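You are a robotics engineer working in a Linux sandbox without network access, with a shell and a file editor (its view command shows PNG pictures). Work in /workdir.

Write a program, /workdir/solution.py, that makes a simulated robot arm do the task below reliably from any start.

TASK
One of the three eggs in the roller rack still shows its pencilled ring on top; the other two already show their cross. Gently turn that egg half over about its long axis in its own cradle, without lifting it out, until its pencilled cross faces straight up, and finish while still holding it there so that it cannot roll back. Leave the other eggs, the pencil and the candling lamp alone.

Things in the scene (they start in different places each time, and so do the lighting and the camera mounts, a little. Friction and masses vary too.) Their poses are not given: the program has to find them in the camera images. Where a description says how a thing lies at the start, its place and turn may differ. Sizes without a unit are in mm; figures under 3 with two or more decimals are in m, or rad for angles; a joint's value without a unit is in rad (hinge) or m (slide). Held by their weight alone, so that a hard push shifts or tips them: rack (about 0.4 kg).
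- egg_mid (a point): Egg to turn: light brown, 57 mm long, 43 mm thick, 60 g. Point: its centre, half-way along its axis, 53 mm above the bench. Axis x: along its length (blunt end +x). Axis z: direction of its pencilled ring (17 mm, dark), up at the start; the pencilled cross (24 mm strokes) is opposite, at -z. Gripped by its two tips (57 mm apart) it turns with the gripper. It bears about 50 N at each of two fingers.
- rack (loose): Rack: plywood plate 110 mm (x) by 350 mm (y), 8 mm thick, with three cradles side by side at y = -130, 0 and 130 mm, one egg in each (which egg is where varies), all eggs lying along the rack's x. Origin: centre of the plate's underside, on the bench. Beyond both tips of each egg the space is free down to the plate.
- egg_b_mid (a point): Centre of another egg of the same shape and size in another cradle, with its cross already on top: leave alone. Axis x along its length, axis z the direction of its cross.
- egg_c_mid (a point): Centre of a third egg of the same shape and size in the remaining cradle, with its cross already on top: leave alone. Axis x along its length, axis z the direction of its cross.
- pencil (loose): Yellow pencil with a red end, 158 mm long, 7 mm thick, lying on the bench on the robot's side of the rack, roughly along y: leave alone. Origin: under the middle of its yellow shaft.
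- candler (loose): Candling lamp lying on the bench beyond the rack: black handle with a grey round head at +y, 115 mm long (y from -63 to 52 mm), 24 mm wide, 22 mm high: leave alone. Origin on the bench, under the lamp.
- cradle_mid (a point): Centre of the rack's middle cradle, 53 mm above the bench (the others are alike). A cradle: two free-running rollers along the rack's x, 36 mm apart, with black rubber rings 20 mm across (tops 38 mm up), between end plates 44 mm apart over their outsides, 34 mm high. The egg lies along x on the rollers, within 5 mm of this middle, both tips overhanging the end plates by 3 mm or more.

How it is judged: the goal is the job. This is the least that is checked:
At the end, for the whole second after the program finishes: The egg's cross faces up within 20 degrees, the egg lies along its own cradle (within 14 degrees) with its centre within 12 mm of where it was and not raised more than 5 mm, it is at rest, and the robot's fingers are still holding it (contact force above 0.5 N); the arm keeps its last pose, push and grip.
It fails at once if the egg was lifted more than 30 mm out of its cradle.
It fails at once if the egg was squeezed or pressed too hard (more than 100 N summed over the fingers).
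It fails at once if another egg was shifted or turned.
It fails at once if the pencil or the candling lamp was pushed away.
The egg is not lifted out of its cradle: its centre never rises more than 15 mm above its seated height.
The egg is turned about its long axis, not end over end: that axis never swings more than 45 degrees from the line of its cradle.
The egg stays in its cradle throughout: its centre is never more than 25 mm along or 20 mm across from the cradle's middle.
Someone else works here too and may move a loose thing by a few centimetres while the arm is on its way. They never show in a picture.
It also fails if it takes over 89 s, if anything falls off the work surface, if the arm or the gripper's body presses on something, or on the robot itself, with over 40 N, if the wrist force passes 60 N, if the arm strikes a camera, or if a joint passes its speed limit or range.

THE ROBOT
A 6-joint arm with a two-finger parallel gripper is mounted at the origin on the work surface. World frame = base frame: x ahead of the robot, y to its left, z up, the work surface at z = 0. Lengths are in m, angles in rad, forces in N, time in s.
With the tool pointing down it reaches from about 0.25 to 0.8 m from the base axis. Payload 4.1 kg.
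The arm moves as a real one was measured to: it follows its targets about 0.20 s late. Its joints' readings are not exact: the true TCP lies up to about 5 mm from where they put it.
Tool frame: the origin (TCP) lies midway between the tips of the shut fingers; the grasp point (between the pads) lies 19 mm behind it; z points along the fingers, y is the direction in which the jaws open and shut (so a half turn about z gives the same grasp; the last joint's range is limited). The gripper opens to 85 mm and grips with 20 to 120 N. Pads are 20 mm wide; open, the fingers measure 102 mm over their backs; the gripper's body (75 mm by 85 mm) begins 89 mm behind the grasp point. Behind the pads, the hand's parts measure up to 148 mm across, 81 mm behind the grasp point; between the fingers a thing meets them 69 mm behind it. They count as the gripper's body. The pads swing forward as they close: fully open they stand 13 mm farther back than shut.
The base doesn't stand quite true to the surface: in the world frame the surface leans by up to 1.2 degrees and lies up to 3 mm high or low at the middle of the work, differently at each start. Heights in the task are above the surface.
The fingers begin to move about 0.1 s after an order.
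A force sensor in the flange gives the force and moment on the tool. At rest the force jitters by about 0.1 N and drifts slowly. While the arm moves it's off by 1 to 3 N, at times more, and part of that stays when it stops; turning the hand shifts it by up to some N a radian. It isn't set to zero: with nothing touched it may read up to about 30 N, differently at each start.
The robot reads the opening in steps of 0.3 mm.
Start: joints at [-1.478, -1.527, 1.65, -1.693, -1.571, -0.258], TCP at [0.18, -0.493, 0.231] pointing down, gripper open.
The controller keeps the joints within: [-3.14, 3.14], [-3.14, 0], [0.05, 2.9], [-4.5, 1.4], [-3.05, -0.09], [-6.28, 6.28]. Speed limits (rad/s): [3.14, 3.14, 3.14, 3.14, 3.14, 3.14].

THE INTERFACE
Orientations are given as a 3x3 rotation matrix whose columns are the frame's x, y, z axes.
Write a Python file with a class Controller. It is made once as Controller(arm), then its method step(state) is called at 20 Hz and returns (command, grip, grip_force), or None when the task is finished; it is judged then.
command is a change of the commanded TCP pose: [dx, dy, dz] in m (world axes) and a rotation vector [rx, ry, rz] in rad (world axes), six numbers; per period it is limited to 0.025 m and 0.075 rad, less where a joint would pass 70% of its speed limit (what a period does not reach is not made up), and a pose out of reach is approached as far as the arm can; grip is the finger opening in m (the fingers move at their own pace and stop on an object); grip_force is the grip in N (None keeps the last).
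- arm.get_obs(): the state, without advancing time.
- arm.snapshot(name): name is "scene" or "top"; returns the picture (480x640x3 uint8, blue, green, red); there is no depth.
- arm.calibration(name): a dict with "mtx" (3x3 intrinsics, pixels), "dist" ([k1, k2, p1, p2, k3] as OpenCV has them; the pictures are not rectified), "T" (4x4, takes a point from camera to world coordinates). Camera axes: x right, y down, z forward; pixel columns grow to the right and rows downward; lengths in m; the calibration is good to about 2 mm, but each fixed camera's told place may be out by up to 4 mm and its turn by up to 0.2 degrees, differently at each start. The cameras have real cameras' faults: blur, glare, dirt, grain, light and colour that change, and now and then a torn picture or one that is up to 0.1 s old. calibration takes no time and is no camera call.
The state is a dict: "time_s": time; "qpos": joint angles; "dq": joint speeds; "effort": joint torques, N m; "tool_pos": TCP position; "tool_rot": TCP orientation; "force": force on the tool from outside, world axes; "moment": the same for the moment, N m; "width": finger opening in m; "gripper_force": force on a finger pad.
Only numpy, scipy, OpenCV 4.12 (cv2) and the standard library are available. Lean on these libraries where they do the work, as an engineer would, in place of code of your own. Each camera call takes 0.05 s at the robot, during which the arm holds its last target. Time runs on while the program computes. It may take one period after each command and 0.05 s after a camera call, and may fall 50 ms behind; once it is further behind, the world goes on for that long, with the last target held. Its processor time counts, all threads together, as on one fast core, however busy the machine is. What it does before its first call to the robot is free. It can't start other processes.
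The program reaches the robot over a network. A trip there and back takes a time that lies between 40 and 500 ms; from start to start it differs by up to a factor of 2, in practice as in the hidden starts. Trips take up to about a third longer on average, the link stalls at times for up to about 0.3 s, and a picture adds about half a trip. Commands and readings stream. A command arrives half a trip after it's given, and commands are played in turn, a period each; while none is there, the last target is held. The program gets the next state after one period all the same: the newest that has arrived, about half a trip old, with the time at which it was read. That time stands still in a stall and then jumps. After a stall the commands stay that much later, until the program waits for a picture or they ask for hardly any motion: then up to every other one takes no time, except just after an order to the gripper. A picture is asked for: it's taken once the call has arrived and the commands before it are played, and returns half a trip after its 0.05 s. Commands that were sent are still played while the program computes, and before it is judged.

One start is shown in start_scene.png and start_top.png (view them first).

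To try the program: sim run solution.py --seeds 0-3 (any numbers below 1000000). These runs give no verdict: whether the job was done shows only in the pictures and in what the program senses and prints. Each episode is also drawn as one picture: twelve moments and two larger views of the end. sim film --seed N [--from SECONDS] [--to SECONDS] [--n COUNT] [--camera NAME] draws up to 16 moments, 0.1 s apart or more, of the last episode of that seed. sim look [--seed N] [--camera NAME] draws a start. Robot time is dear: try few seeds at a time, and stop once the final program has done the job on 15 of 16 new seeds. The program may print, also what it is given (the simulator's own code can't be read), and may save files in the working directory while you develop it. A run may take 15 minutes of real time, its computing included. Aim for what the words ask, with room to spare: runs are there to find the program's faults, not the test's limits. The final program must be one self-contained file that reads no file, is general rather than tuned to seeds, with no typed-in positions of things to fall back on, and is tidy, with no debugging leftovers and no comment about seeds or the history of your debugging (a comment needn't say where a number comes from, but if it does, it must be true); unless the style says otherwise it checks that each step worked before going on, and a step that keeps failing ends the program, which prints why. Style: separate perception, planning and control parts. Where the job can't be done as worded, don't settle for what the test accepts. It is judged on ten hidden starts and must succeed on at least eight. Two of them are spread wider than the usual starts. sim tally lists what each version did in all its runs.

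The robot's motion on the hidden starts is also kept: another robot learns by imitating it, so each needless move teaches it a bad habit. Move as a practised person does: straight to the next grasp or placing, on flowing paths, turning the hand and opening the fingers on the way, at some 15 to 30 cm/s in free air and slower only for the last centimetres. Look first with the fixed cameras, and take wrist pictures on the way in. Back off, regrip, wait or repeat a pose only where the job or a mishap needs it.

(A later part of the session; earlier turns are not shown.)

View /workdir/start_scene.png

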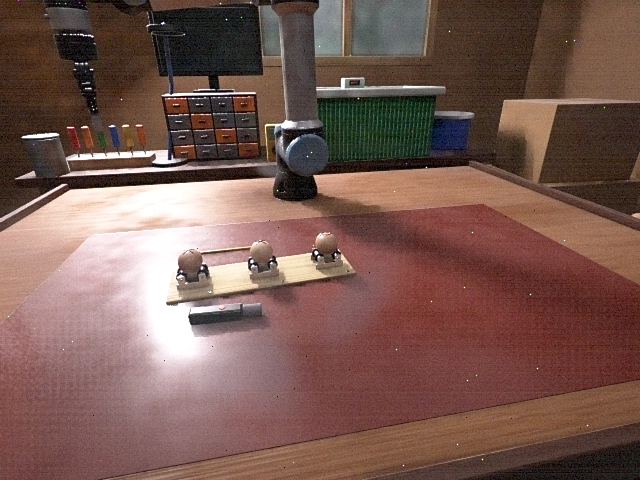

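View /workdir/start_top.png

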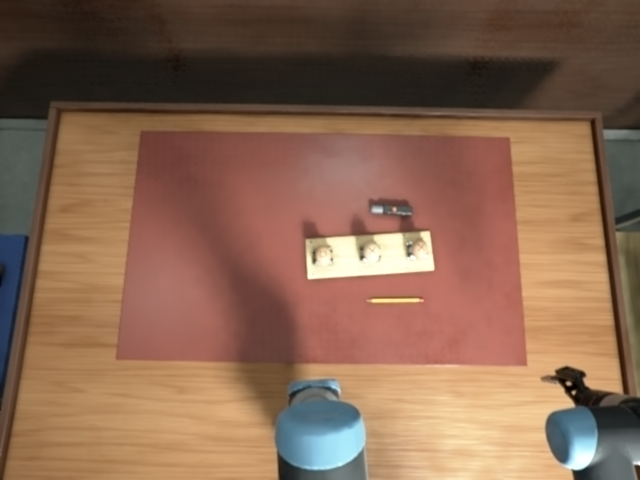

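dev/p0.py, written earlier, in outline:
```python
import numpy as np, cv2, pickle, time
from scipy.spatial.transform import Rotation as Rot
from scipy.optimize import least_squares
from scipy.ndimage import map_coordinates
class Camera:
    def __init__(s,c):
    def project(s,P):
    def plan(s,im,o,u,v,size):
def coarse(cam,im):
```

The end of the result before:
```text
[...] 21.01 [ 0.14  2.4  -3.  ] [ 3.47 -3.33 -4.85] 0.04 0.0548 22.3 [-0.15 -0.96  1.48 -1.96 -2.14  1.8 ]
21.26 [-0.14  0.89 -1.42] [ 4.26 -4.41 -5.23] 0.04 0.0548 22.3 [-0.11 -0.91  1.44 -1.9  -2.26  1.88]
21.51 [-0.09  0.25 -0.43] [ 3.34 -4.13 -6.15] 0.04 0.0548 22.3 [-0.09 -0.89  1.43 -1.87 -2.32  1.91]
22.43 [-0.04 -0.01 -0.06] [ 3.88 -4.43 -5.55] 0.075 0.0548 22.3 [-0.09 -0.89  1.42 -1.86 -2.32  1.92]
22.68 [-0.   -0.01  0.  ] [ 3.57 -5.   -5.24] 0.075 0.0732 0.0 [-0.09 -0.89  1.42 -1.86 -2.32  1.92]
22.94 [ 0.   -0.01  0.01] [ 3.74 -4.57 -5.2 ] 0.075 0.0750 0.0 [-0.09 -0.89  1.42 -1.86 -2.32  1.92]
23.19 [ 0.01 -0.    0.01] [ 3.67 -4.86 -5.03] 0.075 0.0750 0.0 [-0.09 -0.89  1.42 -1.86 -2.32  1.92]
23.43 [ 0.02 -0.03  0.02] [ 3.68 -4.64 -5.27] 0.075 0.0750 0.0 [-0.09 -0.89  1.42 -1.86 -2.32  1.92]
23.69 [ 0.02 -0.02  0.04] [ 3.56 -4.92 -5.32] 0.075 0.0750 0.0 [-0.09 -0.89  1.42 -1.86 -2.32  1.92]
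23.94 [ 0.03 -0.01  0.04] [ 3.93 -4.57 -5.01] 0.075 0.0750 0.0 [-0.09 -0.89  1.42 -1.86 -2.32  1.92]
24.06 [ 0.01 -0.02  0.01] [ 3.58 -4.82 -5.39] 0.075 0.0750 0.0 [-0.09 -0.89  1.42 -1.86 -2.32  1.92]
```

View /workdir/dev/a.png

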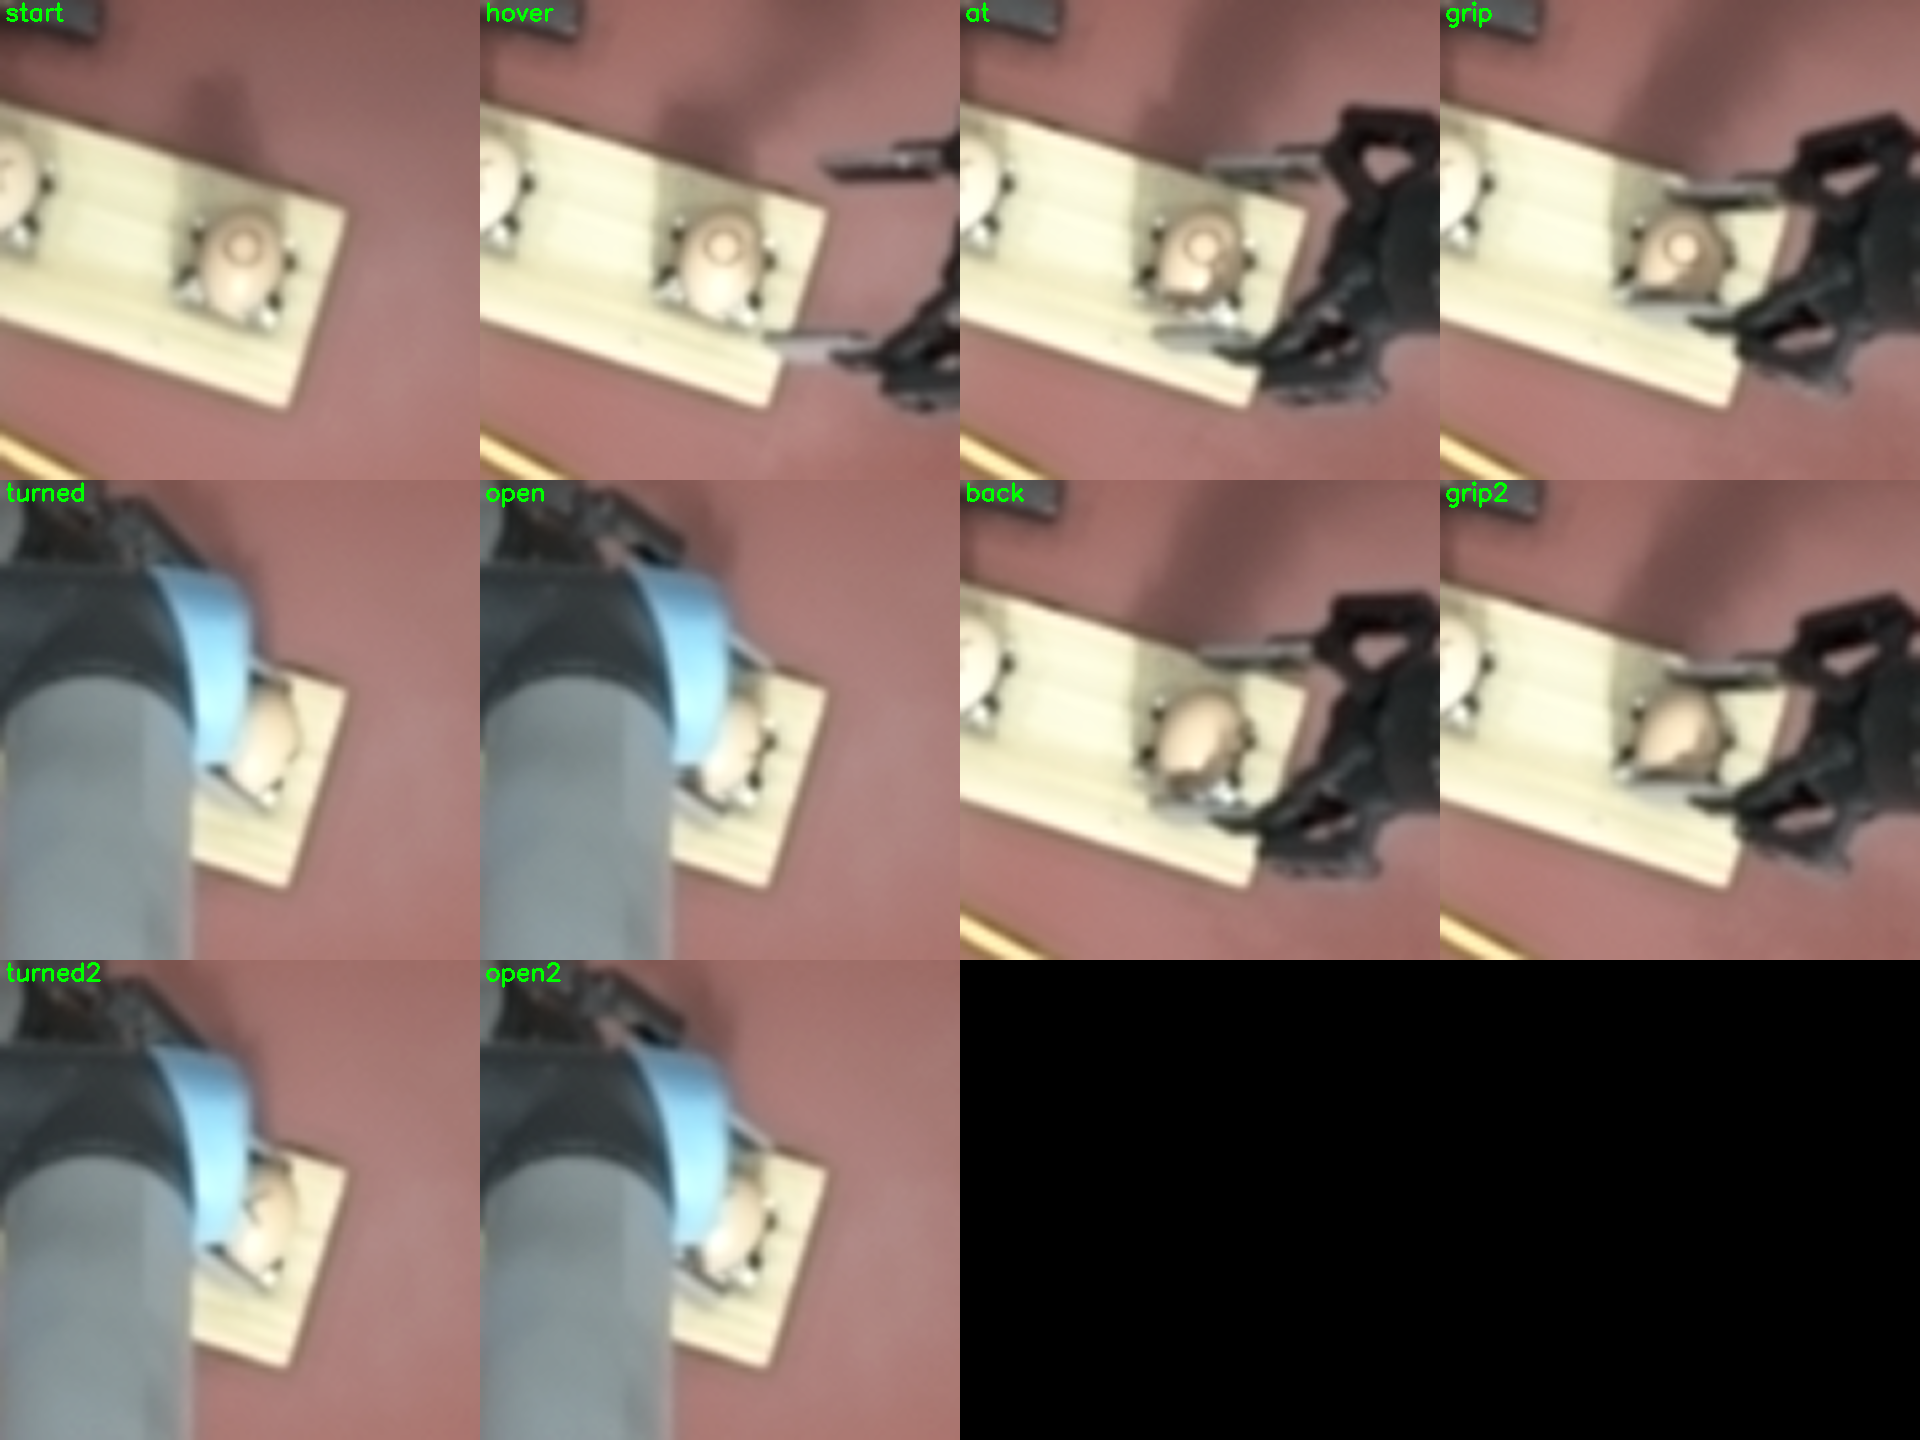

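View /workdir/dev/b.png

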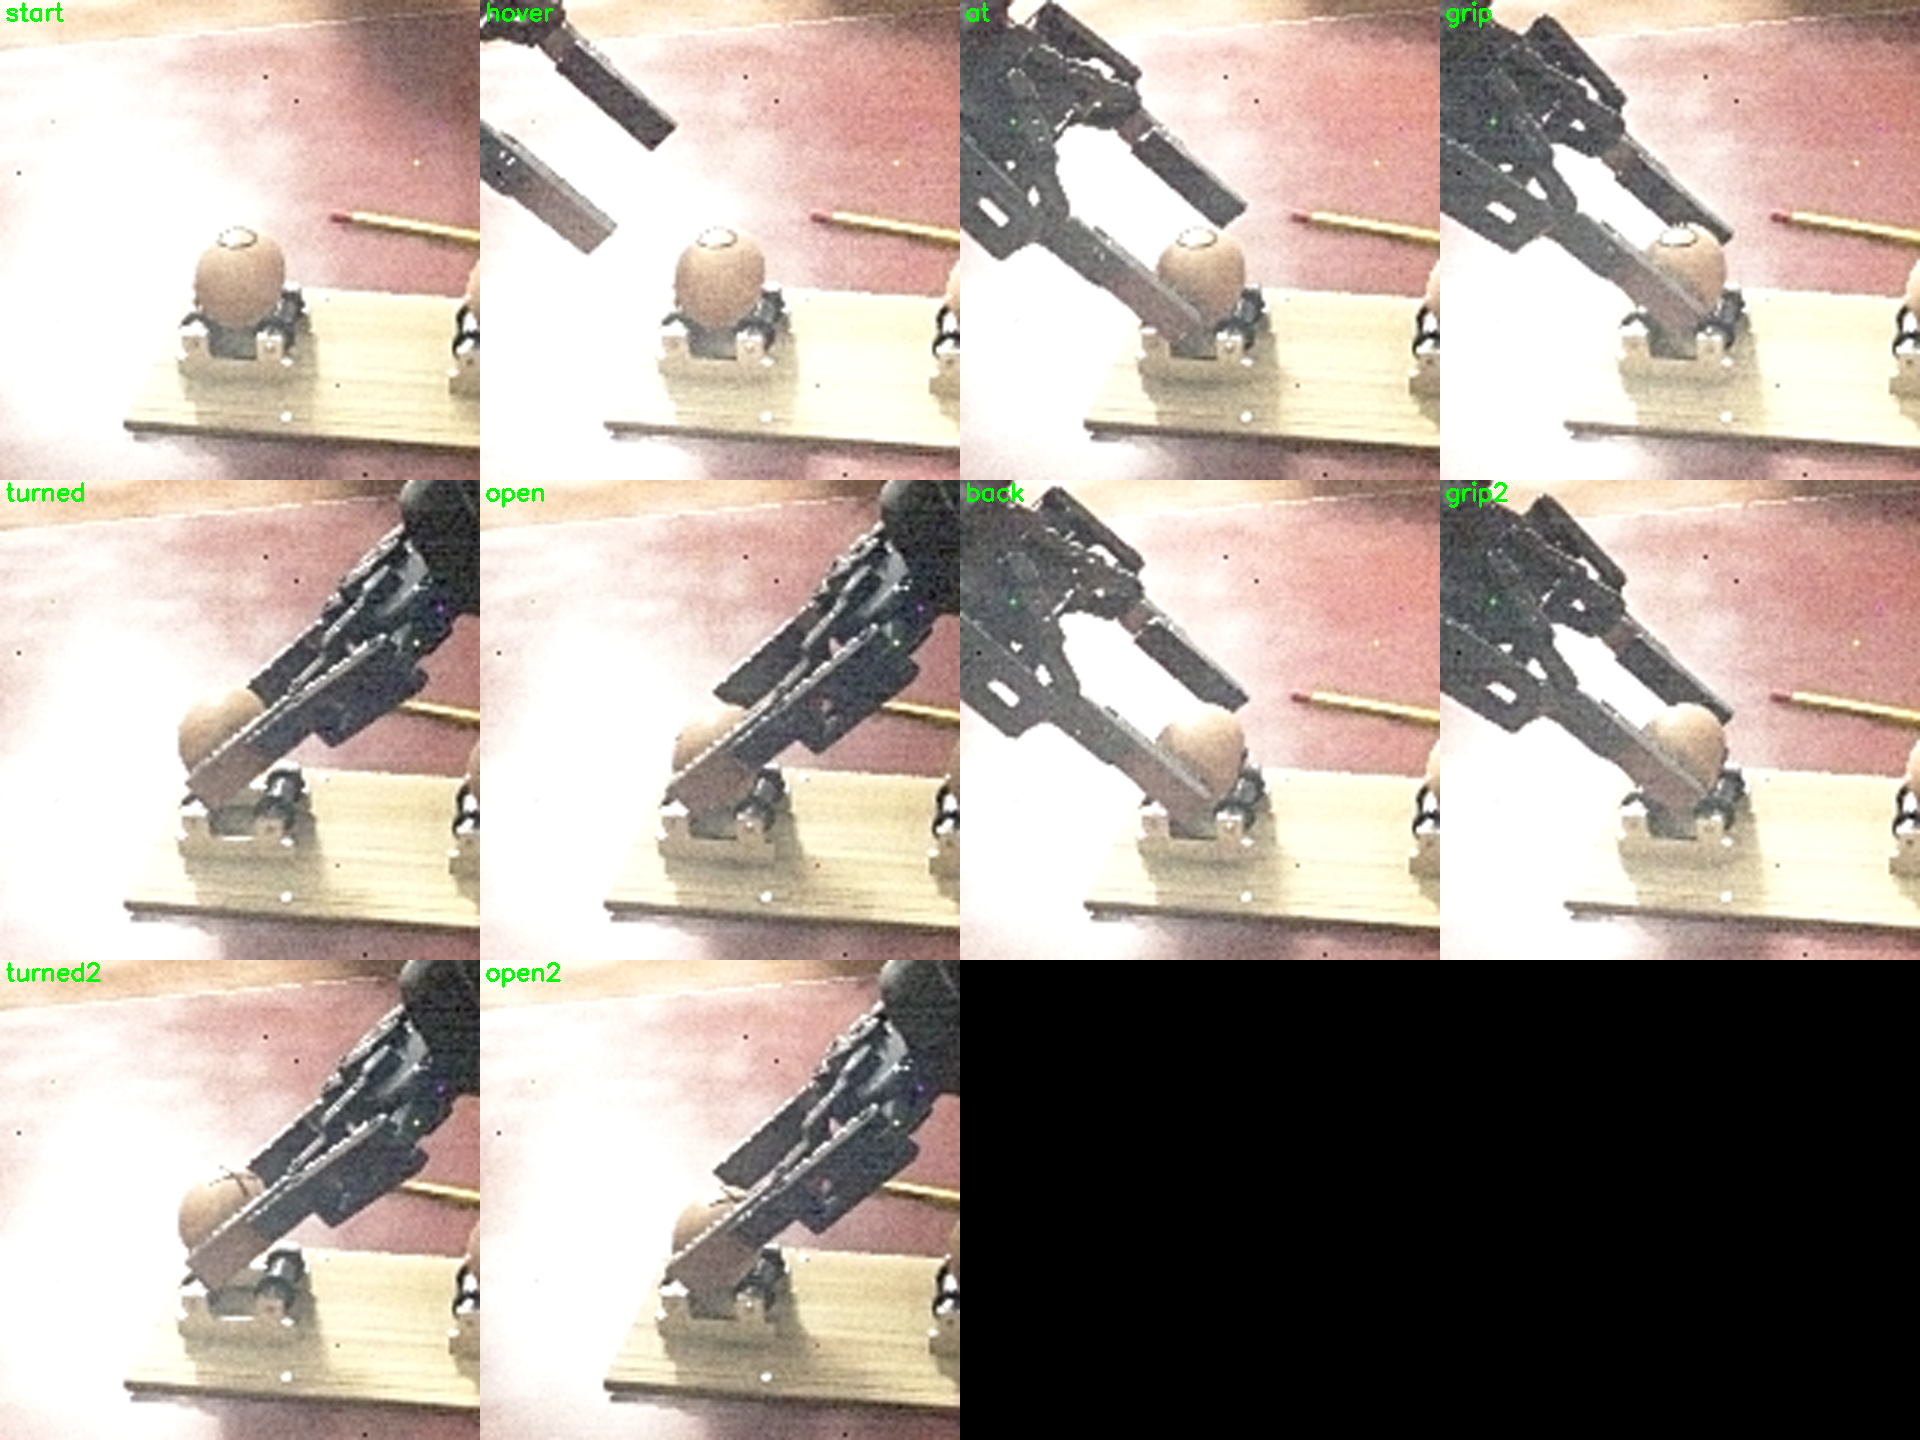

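```bash
cd /workdir; cat > dev/ov.py <<'E'
import sys,glob;sys.path.insert(0,'dev')
from p0 import *
import itertools
rows=[]
for f,s in zip(['data/g_1799223075201.pkl','data/g_1799223074786.pkl'],(0,1)):
    d=pickle.load(open(f,'rb'))
    for n in('top','scene'): rows.append(np.hstack([cv2.resize(i,(400,300),interpolation=cv2.INTER_AREA) for i in d[n]+[cv2.imread(f'looks/{n}_{s}.png')]]))
cv2.imwrite('dev/a.png',np.vstack(rows))
d=pickle.load(open(sorted(glob.glob('data/t1_*'))[-1],'rb'));cams=[Camera(d['cal'][n]) for n in('top','scene')]
tag,ims,st=d['shots'][1];p=d['p'];c=Rot.from_euler('z',p[3]).apply([0,-.15,.07])+p[:3];o=[]
for cam,im,r in zip(cams,ims,(40,60)):
    u,v=cam.project(c).astype(int);z=960/(2*r)
    i=cv2.resize(im[v-r:v+r,u-r:u+r],(960,960),interpolation=cv2.INTER_CUBIC)
    def box(lo,hi,R,t):
        C=np.array(list(itertools.product(*zip(lo,hi))));q=(cam.project(C@R.T+t)-[u-r-.5,v-r-.5])*z
        for a in range(8):
            for b in(1,2,4):
                if not a&b:cv2.line(i,tuple(q[a].astype(int)),tuple(q[a|b].astype(int)),(0,255,0),1)
    for sg in(-1,1):box([-.011,sg*.0425,-.0505],[.011,sg*.0505,-.013],st['tool_rot'],st['tool_pos'])
    box([-.055,-.175,0],[.055,.175,.008],Rot.from_euler('z',p[3]).as_matrix(),p[:3])
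    o.append(i)
cv2.imwrite('dev/b.png',np.hstack(o))
E
python3 dev/ov.py
```

View /workdir/dev/a.png

View /workdir/dev/b.png

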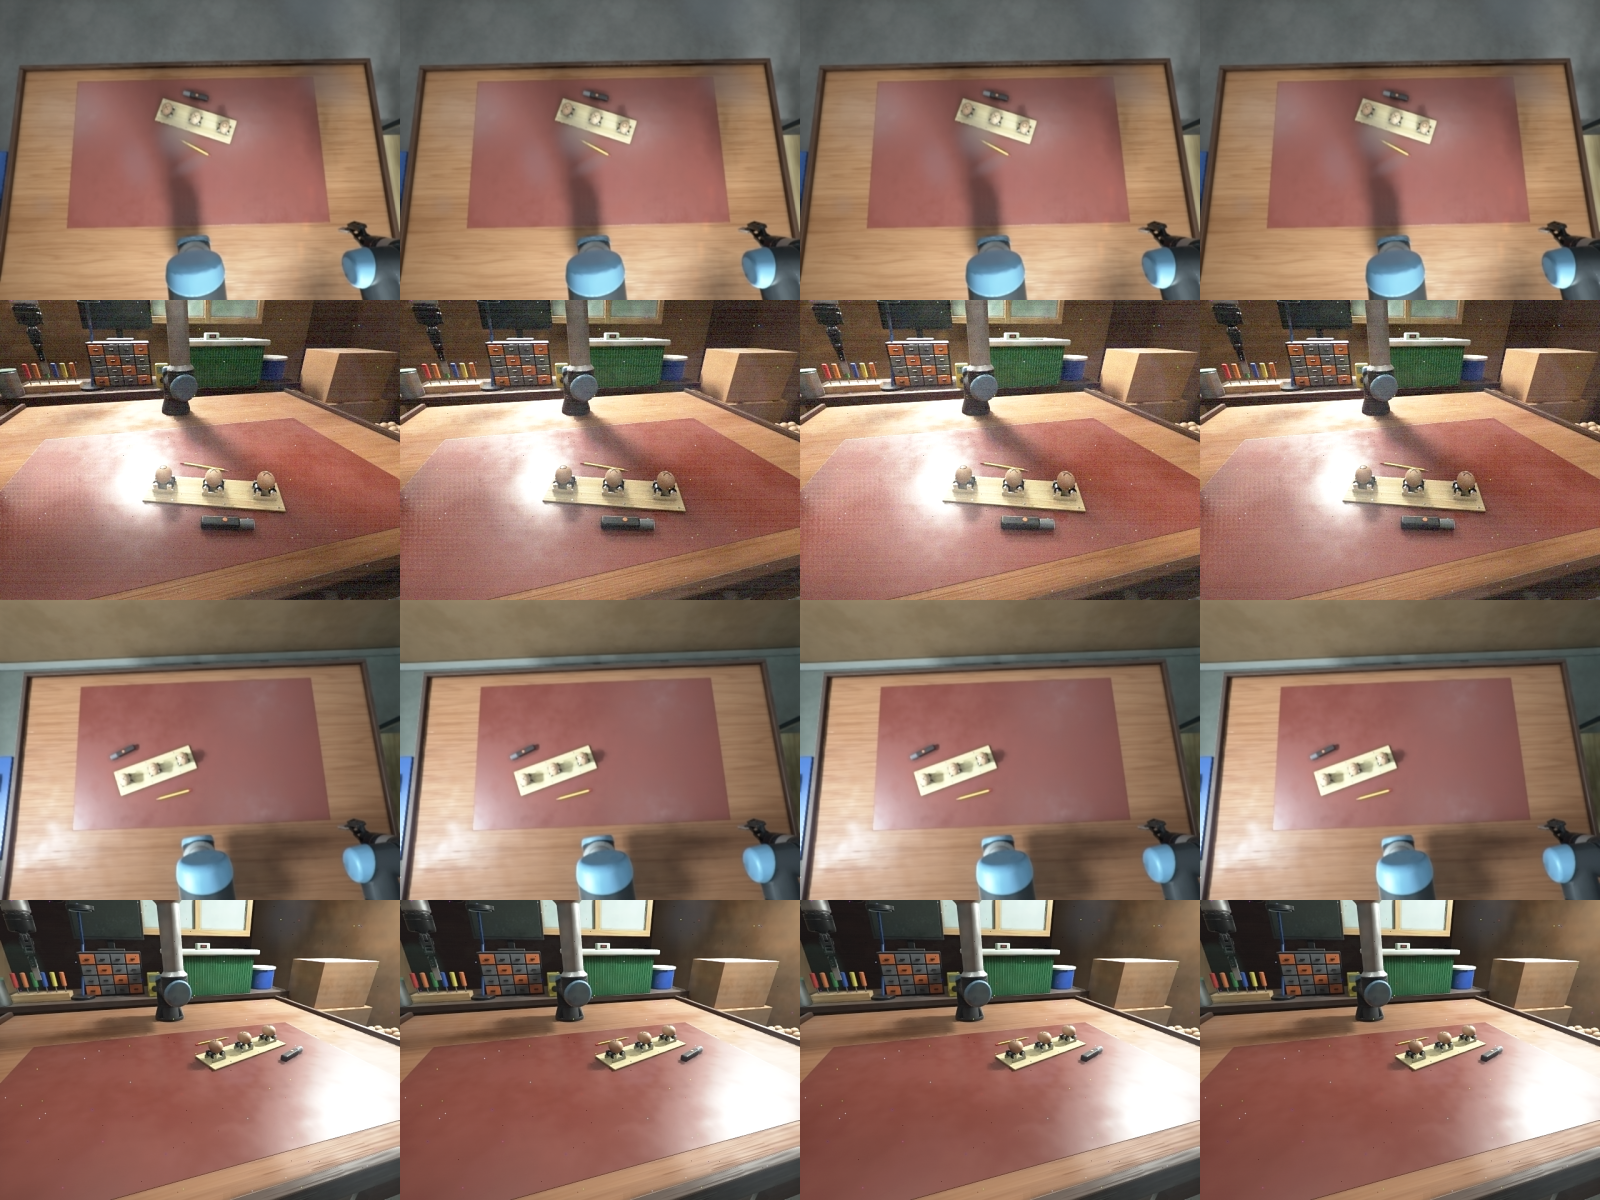

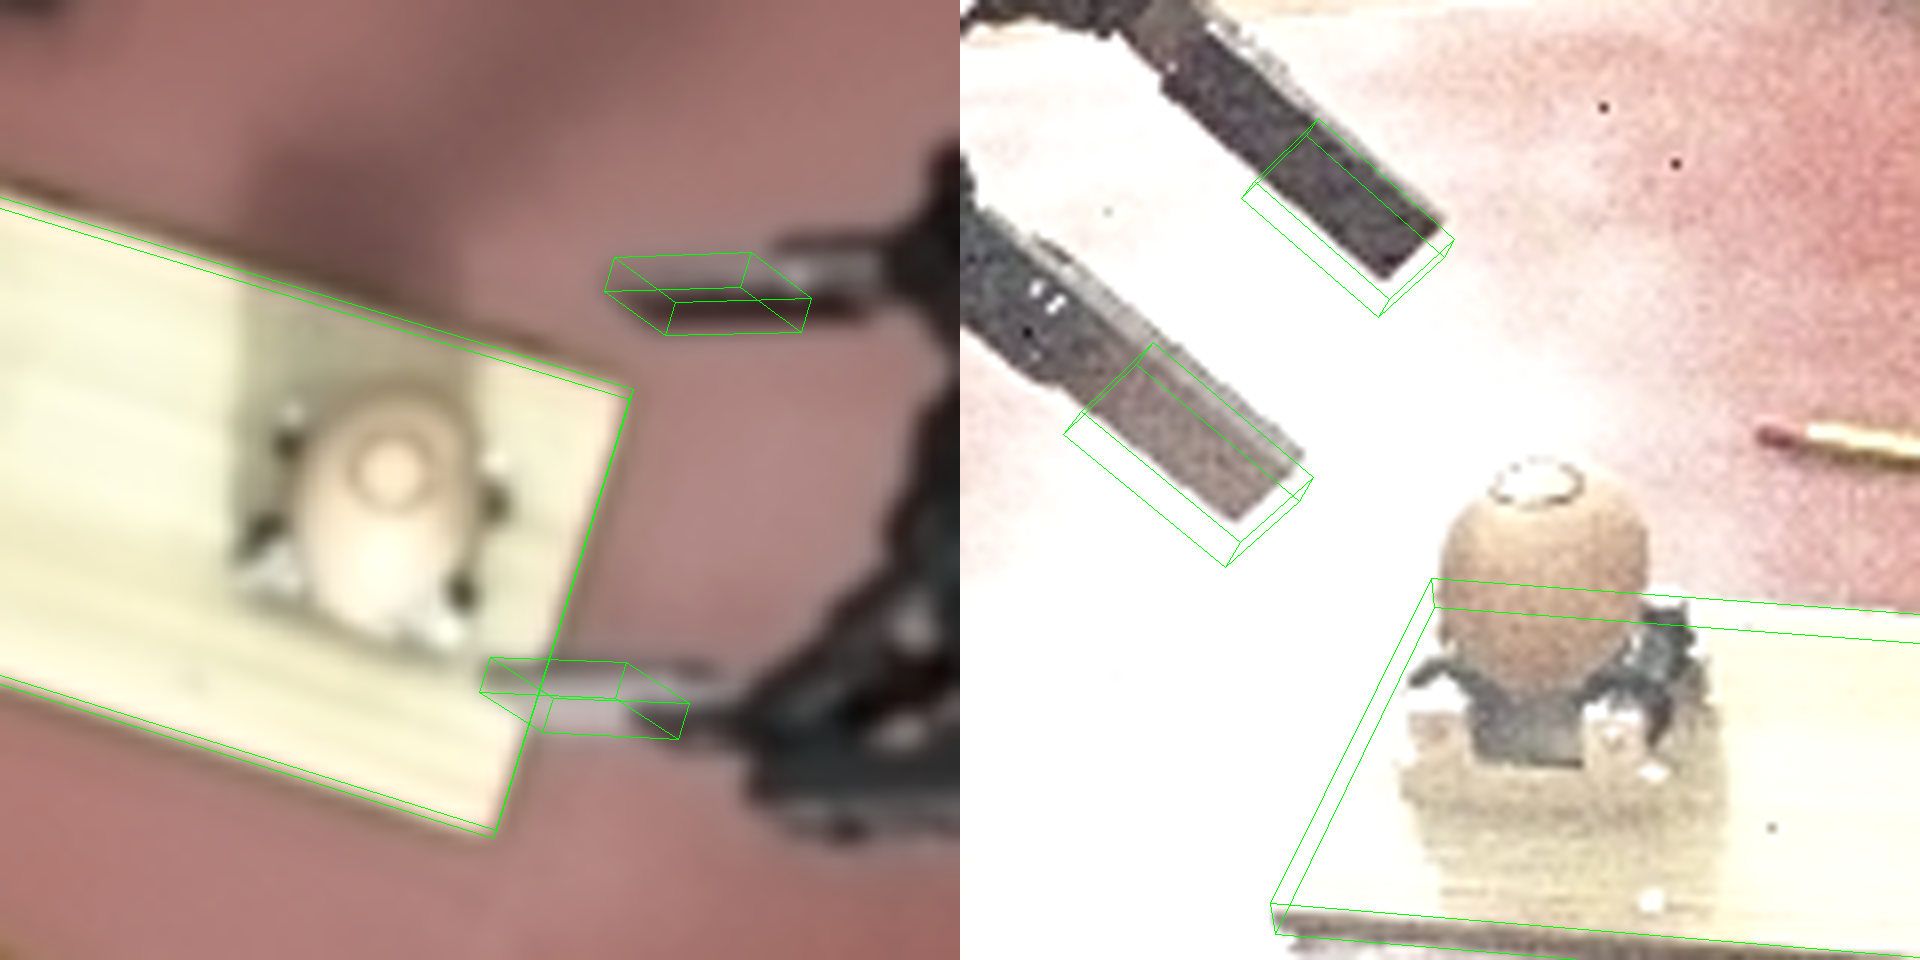

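```bash
cd /workdir; cat > dev/per.py <<'E'
from dataclasses import dataclass
from itertools import product

import cv2
import numpy as np
from scipy.optimize import least_squares
from scipy.optimize._numdiff import approx_derivative
from scipy.spatial.transform import Rotation

cv2.setNumThreads(1)

PLATE_HALF = np.array([0.055, 0.175])
PLATE_TOP = 0.008
CRADLE_Y = (-0.13, 0.0, 0.13)
EGG_HEIGHT = 0.053
EGG_RADII = np.array([0.0285, 0.0215, 0.0215])
PAD_HALF_WIDTH=0.011
PAD_THICK=0.0075
PAD_LEN=0.036
PAD_TIP=0.013

def unit(v):
    return v / np.linalg.norm(v, axis=-1, keepdims=True)

class Camera:
    def __init__(self, calibration):
        self.mtx = np.array(calibration["mtx"], float)
        self.dist = np.array(calibration["dist"], float)
        pose = np.array(calibration["T"], float)
        self.rot, self.pos = pose[:3, :3], pose[:3, 3]

    def project(self, points):
        local = (points.reshape(-1, 3) - self.pos) @ self.rot
        pixels = cv2.projectPoints(local, np.zeros(3), np.zeros(3), self.mtx, self.dist)[0]
        return pixels.reshape(points.shape[:-1] + (2,))

    def plan_view(self, image, corner, cell, size):
        to_camera = self.rot.T @ np.column_stack([[cell, 0, 0], [0, cell, 0], corner - self.pos])
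        maps = cv2.initUndistortRectifyMap(self.mtx, self.dist, np.linalg.inv(to_camera), np.eye(3), (size, size), cv2.CV_32FC1)
        return cv2.remap(image, *maps, cv2.INTER_LINEAR)

def sample(image, pixels):
    flat = pixels.reshape(len(pixels), -1, 2).astype(np.float32)
    return cv2.remap(image, flat, None, cv2.INTER_LINEAR, borderMode=cv2.BORDER_REPLICATE).reshape(pixels.shape[:-1] + image.shape[2:])

def find_plate(cameras, images, centre=(0.55, 0.0), span=0.55, yaws=np.radians(np.arange(-75, 76, 2.5))):
    cell = 0.005
    half = round(span / cell); size = 2 * half + 1
    corner = np.array([centre[0] - half * cell, centre[1] - half * cell, PLATE_TOP])
    total = 0
    for name in cameras:
        view = cameras[name].plan_view(cv2.blur(images[name],(2,2),anchor=(0,0)) if 0 else images[name], corner, cell, size).astype(np.float32) + 10
        blue, green, red = cv2.split(np.log(view))
        cue = green if name == "top" else 3 * (green - blue) 
        total = total + np.clip(cue - np.median(cue[view[...,1]>10]), 0, 0.6)
    best = (-np.inf,)
    w, h = np.round(2 * PLATE_HALF / cell).astype(int)
    for yaw in yaws:
        turn = cv2.getRotationMatrix2D((half, half), np.degrees(yaw), 1)
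        view = cv2.warpAffine(total, turn, (size, size), borderMode=cv2.BORDER_REPLICATE)
        along = cv2.blur(view, (2, h)); across = cv2.blur(view, (w, 2))
        sides = [np.roll(along, -s * (w // 2 - 1), 1) - np.roll(along, -s * (w // 2 + 1), 1) for s in (-1, 1)]
        sides += [np.roll(across, -s * (h // 2 - 1), 0) - np.roll(across, -s * (h // 2 + 1), 0) for s in (-1, 1)]
        score = sum(np.sqrt(np.maximum(s, 0)) for s in sides)/4
        _, top, _, at = cv2.minMaxLoc(score)
        if top > best[0]:
            xy = corner[:2] + cell * (cv2.invertAffineTransform(turn) @ [at[0] - 0.5, at[1] - 0.5, 1])
            best = (top, xy, yaw)
    return best

# layout vector
POS, ROT, SLIDE, HAND = slice(0, 3), slice(3, 6), slice(6, 9), slice(9, 12)
SHIFT = {"top": slice(12, 15), "scene": slice(15, 18)}
BLEED = {"top": 18, "scene": 19}
SPREAD = np.r_[0.05, 0.05, 0.003, 0.012, 0.012, 0.2, [0.002] * 3, [0.003] * 3, [0.003] * 3, [0.0025] * 3, 0.3, 0.3]

def rack_rot(x): return Rotation.from_euler("ZYX", x[ROT][::-1]).as_matrix()
def egg_centre(x, k): return x[POS] + rack_rot(x) @ [x[SLIDE][k], CRADLE_Y[k], EGG_HEIGHT]

def line(a, b, spacing):
    a, b = np.array(a, float), np.array(b, float)
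    n = max(2, round(np.linalg.norm(b - a) / spacing))
    return a + np.outer((np.arange(n) + 1) / (n + 1), b - a), np.tile(unit(b - a), (n, 1))

def plate_edges():
    c = [(*(PLATE_HALF * s), PLATE_TOP) for s in ((1, 1), (-1, 1), (-1, -1), (1, -1))]
    return [np.vstack(p) for p in zip(*(line(c[i - 1], c[i], 0.008) for i in range(4)))]

def egg_edges(eye):
    e = eye / EGG_RADII
    d = np.linalg.norm(e)
    u = unit(np.cross(e, [0, 1, 0])); v = np.cross(e / d, u)
    a = np.linspace(0, 2 * np.pi, 28, endpoint=False)[:, None]
    return ((e / d**2 + np.sqrt(1 - 1 / d**2) * (np.cos(a) * u + np.sin(a) * v)) * EGG_RADII,
            unit((np.cos(a) * v - np.sin(a) * u) * EGG_RADII))

def pad_edges(eye, width):
    out = []
    for side in (-1, 1):
        box = np.sort([[-PAD_HALF_WIDTH, PAD_HALF_WIDTH], [side * width / 2, side * (width / 2 + PAD_THICK)], [-PAD_TIP - PAD_LEN, -PAD_TIP]])
        facing = np.c_[eye < box[:, 0], eye > box[:, 1]]
        for axis, i, j in product(range(3), (0, 1), (0, 1)):
            p, q = [k for k in range(3) if k != axis]
            if (facing[p, i] or facing[q, j]) and not (q == 2 and j == 0):
                ends = np.empty((2, 3)); ends[:, axis], ends[:, p], ends[:, q] = box[axis], box[p, i], box[q, j]
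                if facing[p, i] != facing[q, j]:
                    out.append(line(*ends, 0.003))
    return [np.vstack(p) for p in zip(*out)]

def hidden(points, eye, balls):
    ray = unit(eye - points)
    to = balls[None, :, :3] - points[:, None]
    along = np.einsum("pbk,pk->pb", to, ray)
    return ((along > 0) & ((to**2).sum(2) - along**2 < balls[:, 3]**2)).any(1)

def hand_balls(state, offset):
    w = state["width"] / 2 + 0.004
    local = [(0, s * w, -z, 0.015) for s in (-1, 1) for z in (0.02, 0.035, 0.05)]
    local += [(0, s * (w + 0.005), -z, 0.026) for s in (-1, 1) for z in (0.075, 0.1)]
    local += [(0, 0, -z, 0.05) for z in np.arange(0.12, 0.33, 0.03)]
    balls = np.array(local)
    balls[:, :3] = balls[:, :3] @ state["tool_rot"].T + state["tool_pos"] + offset
    return balls

class Outline:
    """visible model edges in one picture"""
    def __init__(self, name, camera, image, x, state, with_hand):
        self.name, self.camera, self.state = name, camera, state
        self.image = cv2.GaussianBlur(image.astype(np.float32), (0, 0), 0.6)
        eye = camera.pos - x[SHIFT[name]]
        R = rack_rot(x)
        parts = [plate_edges()] + [egg_edges((eye - egg_centre(x, k)) @ R) for k in range(3)]
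        if with_hand:
            parts.append(pad_edges((eye - state["tool_pos"]) @ state["tool_rot"], state["width"]))
        self.part = np.concatenate([np.full(len(p), i) for i, (p, _) in enumerate(parts)])
        self.points, self.tangents = (np.vstack(p) for p in zip(*parts))
        world = self.world(x, self.points)
        cradles = np.array([[*(egg_centre(x, k) - [0, 0, dz]), r] for k in range(3) for dz, r in ((0, 0.027), (0.025, 0.036))])
        blocked = (self.part == 0) & hidden(world, eye, cradles)
        blocked |= (self.part < 4) & hidden(world, eye, hand_balls(state, x[HAND]))
        self.part, self.points, self.tangents = self.part[~blocked], self.points[~blocked], self.tangents[~blocked]
        t = unit(self.pixels(x, self.points + 1e-3 * self.tangents) - self.pixels(x))
        self.normals = np.c_[t[:, 1], -t[:, 0]]

    def world(self, x, points):
        R = rack_rot(x)
        origins = np.array([x[POS], *(x[POS] + np.c_[x[SLIDE], CRADLE_Y, [EGG_HEIGHT] * 3] @ R.T), self.state["tool_pos"] + x[HAND]])
        return origins[self.part] + np.where(self.part[:, None] < 4, points @ R.T, points @ self.state["tool_rot"].T)

    def pixels(self, x, points=None):
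        return self.camera.project(self.world(x, self.points if points is None else points) + x[SHIFT[self.name]])

    def measure(self, x, reach):
        """per-part best shift, then the nearest edge"""
        step = 0.25
        n = round(1.5 * reach / step) + 12
        s = np.arange(-n - 2, n + 3) * step
        at = self.pixels(x)
        tangent = np.c_[-self.normals[:, 1], self.normals[:, 0]]
        prof = sum(sample(self.image, (at + k * tangent)[:, None] + s[:, None] * self.normals[:, None]) for k in (-0.7, 0.7)) / 2
        grad = prof[:, 4:] - prof[:, :-4]; s = s[2:-2]
        strength = np.linalg.norm(grad, axis=2)
        vote = strength / (strength + 25)
        centre = np.zeros(len(at))
        self.contrast={}
        if reach:
            g = np.arange(-reach, reach + 0.1, 0.5); shifts = np.array(list(product(g, g)))
            for group in (self.part < 4, self.part == 4):
                if group.any():
                    d = self.normals[group] @ shifts.T
                    score = np.take_along_axis(vote[group], np.round(d / step).astype(int) + n, 1).mean(0)
                    centre[group] = d[:, score.argmax()]
        window = np.exp(-0.5 * ((s - centre[:, None]) / (2.0 if reach else 1.5)) ** 2)
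        peak = np.zeros_like(strength, bool); peak[:, 1:-1] = (strength[:, 1:-1] >= strength[:, :-2]) & (strength[:, 1:-1] > strength[:, 2:])
        i = (vote * window * peak).argmax(1).clip(1, len(s) - 2); r = np.arange(len(at))
        a, b, c = strength[r, i - 1], strength[r, i], strength[r, i + 1]
        found = s[i] + step * np.clip(0.5 * (a - c) / np.minimum(a - 2 * b + c, -1e-6), -1, 1)
        return found, vote[r, i] * (abs(found - centre) < 3), np.sign(grad[r, i].sum(1))

def fit(cameras, images, x, states, with_hand, debug=None):
    prior = np.zeros_like(x); prior[[0, 1, 5]] = x[[0, 1, 5]]
    outl = [Outline(n, cameras[n], images[n], x, states[n], with_hand) for n in images]
    jac = []
    for o in outl:
        base = o.pixels(x)
        jac.append(np.column_stack([((o.pixels(x + 0.01 * d) - base) * o.normals).sum(1) * 100 for d in np.diag(SPREAD)]))
    for reach in (7, 2, 0, 0):
        A, b, w = [], [], []
        for o, J in zip(outl, jac):
            found, weight, polarity = o.measure(x, reach)
            J = J.copy(); J[:, BLEED[o.name]] = -polarity * SPREAD[BLEED[o.name]]
            A.append(J); b.append(found + polarity * x[BLEED[o.name]]); w.append(weight)
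        A, b, w = np.vstack(A), np.concatenate(b), np.concatenate(w)
        d = np.zeros_like(x); z = (x - prior) / SPREAD
        r = np.zeros_like(b)
        for _ in range(8):
            k = (w / 0.5) ** 2 / (1 + (r / (1.0 if reach else 0.5)) ** 2)
            H = A.T @ (k[:, None] * A) + np.eye(len(x))
            d = np.linalg.solve(H, A.T @ (k * b) - z)
            r = A @ d - b
        x = x + d * SPREAD
    good = (abs(r) < 0.75) & (w > 0.25)
    q = {}; i = 0
    for o in outl:
        g = good[i:i + len(o.part)]; i += len(o.part)
        q[o.name] = [round(float(g[o.part == p].mean()), 2) if (o.part == p).any() else -1 for p in range(5)]
        if debug is not None: debug[o.name] = (o.pixels(x), g, o.part)
    return x, q
E
cat > dev/e1.py <<'E'
import sys,glob,pickle,time;sys.path.insert(0,'dev')
from per import *
np.set_printoptions(precision=2,suppress=True,linewidth=200)
def draw(im,dbg,c,r,S=800):
    u,v=np.round(c).astype(int);z=S/(2*r);i=cv2.resize(cv2.copyMakeBorder(im,r,r,r,r,0)[v:v+2*r,u:u+2*r],(S,S),interpolation=cv2.INTER_CUBIC)
    for p,g in zip(dbg[0],dbg[1]):cv2.circle(i,tuple(((p-[u-r-.5,v-r-.5])*z).astype(int)),2,(0,200,0) if g else (255,0,0),-1)
    return i
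if __name__=='__main__':
  d=pickle.load(open(sorted(glob.glob('data/t1_*'))[-1],'rb'));cams={n:Camera(d['cal'][n]) for n in('top','scene')}
  rows=[]
  for j in(0,1,2,6):
    tag,ims,st=d['shots'][j];ims=dict(zip(cams,ims));t=time.time()
    s,xy,yaw=find_plate(cams,ims);t1=time.time();x=np.zeros(20);x[:2]=xy;x[5]=yaw;dbg={}
    x,q=fit(cams,ims,x,{n:st for n in cams},j>0,dbg);print(tag,s,xy,yaw,t1-t,time.time()-t1,'\n',x*1e3,q,(egg_centre(x,0)-x[HAND])*1e3)
    if j<2:rows.append(np.hstack([draw(ims[n],dbg[n],cams[n].project(egg_centre(x,0)+[0,.03,0]),r) for n,r in(('top',60),('scene',90))]))
  cv2.imwrite('dev/a.png',np.vstack(rows))
E
python3 dev/e1.py
```

View /workdir/dev/a.png

```text
start 0.6636728048324585 [0.69 0.01] -0.3490658503988659 0.0883631706237793 0.1209707260131836 
 [ 684.45    2.96    3.26   11.05    2.37 -342.83    0.96    0.47    0.82    0.      0.      0.      3.2     1.02    0.94   -2.23   -0.72    1.61   43.99  155.78] {'top': [1.0, 0.57, 0.46, 0.86, -1], 'scene': [0.89, 0.82, 0.89, 0.82, -1]} [ 641.57 -120.38   54.82]
hover 0.6509319543838501 [0.69 0.01] -0.3490658503988659 0.08204340934753418 0.16442489624023438 
 [ 684.89    2.43    2.45   10.74   -8.63 -342.91    0.59   -0.11    1.6    -2.48    1.05    1.13    2.94    1.33    1.5    -3.77   -0.2     1.45   34.62  610.71] {'top': [1.0, 0.54, 0.5, 0.86, 0.77], 'scene': [0.89, 0.68, 0.82, 0.5, 0.7]} [ 643.61 -121.64   52.92]
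at 0.6588476896286011 [0.69 0.01] -0.3490658503988659 0.08012151718139648 0.08206415176391602 
 [ 685.11    2.42    2.57   11.34   -0.58 -342.97    0.37    0.04    1.05   -2.61    1.16    2.08    2.35    1.14    2.02   -3.45    0.01    1.83   32.05  278.9 ] {'top': [1.0, 0.56, 0.54, 0.86, 0.77], 'scene': [0.91, 0.75, 0.86, 0.93, 0.56]} [ 644.12 -121.84   52.02]
back 0.6618921160697937 [0.69 0.01] -0.3490658503988659 0.07824397087097168 0.05646324157714844 
 [ 684.68    1.24    3.95   11.27    4.32 -343.34   -0.42    0.01    0.65   -1.57    3.22    1.26    1.71    1.95    3.55   -2.28    0.87    1.15    4.38  119.05] {'top': [1.0, 0.61, 0.5, 0.86, 0.77], 'scene': [0.88, 0.65, 0.71, 0.96, 0.47]} [ 642.1  -124.88   54.23]
```

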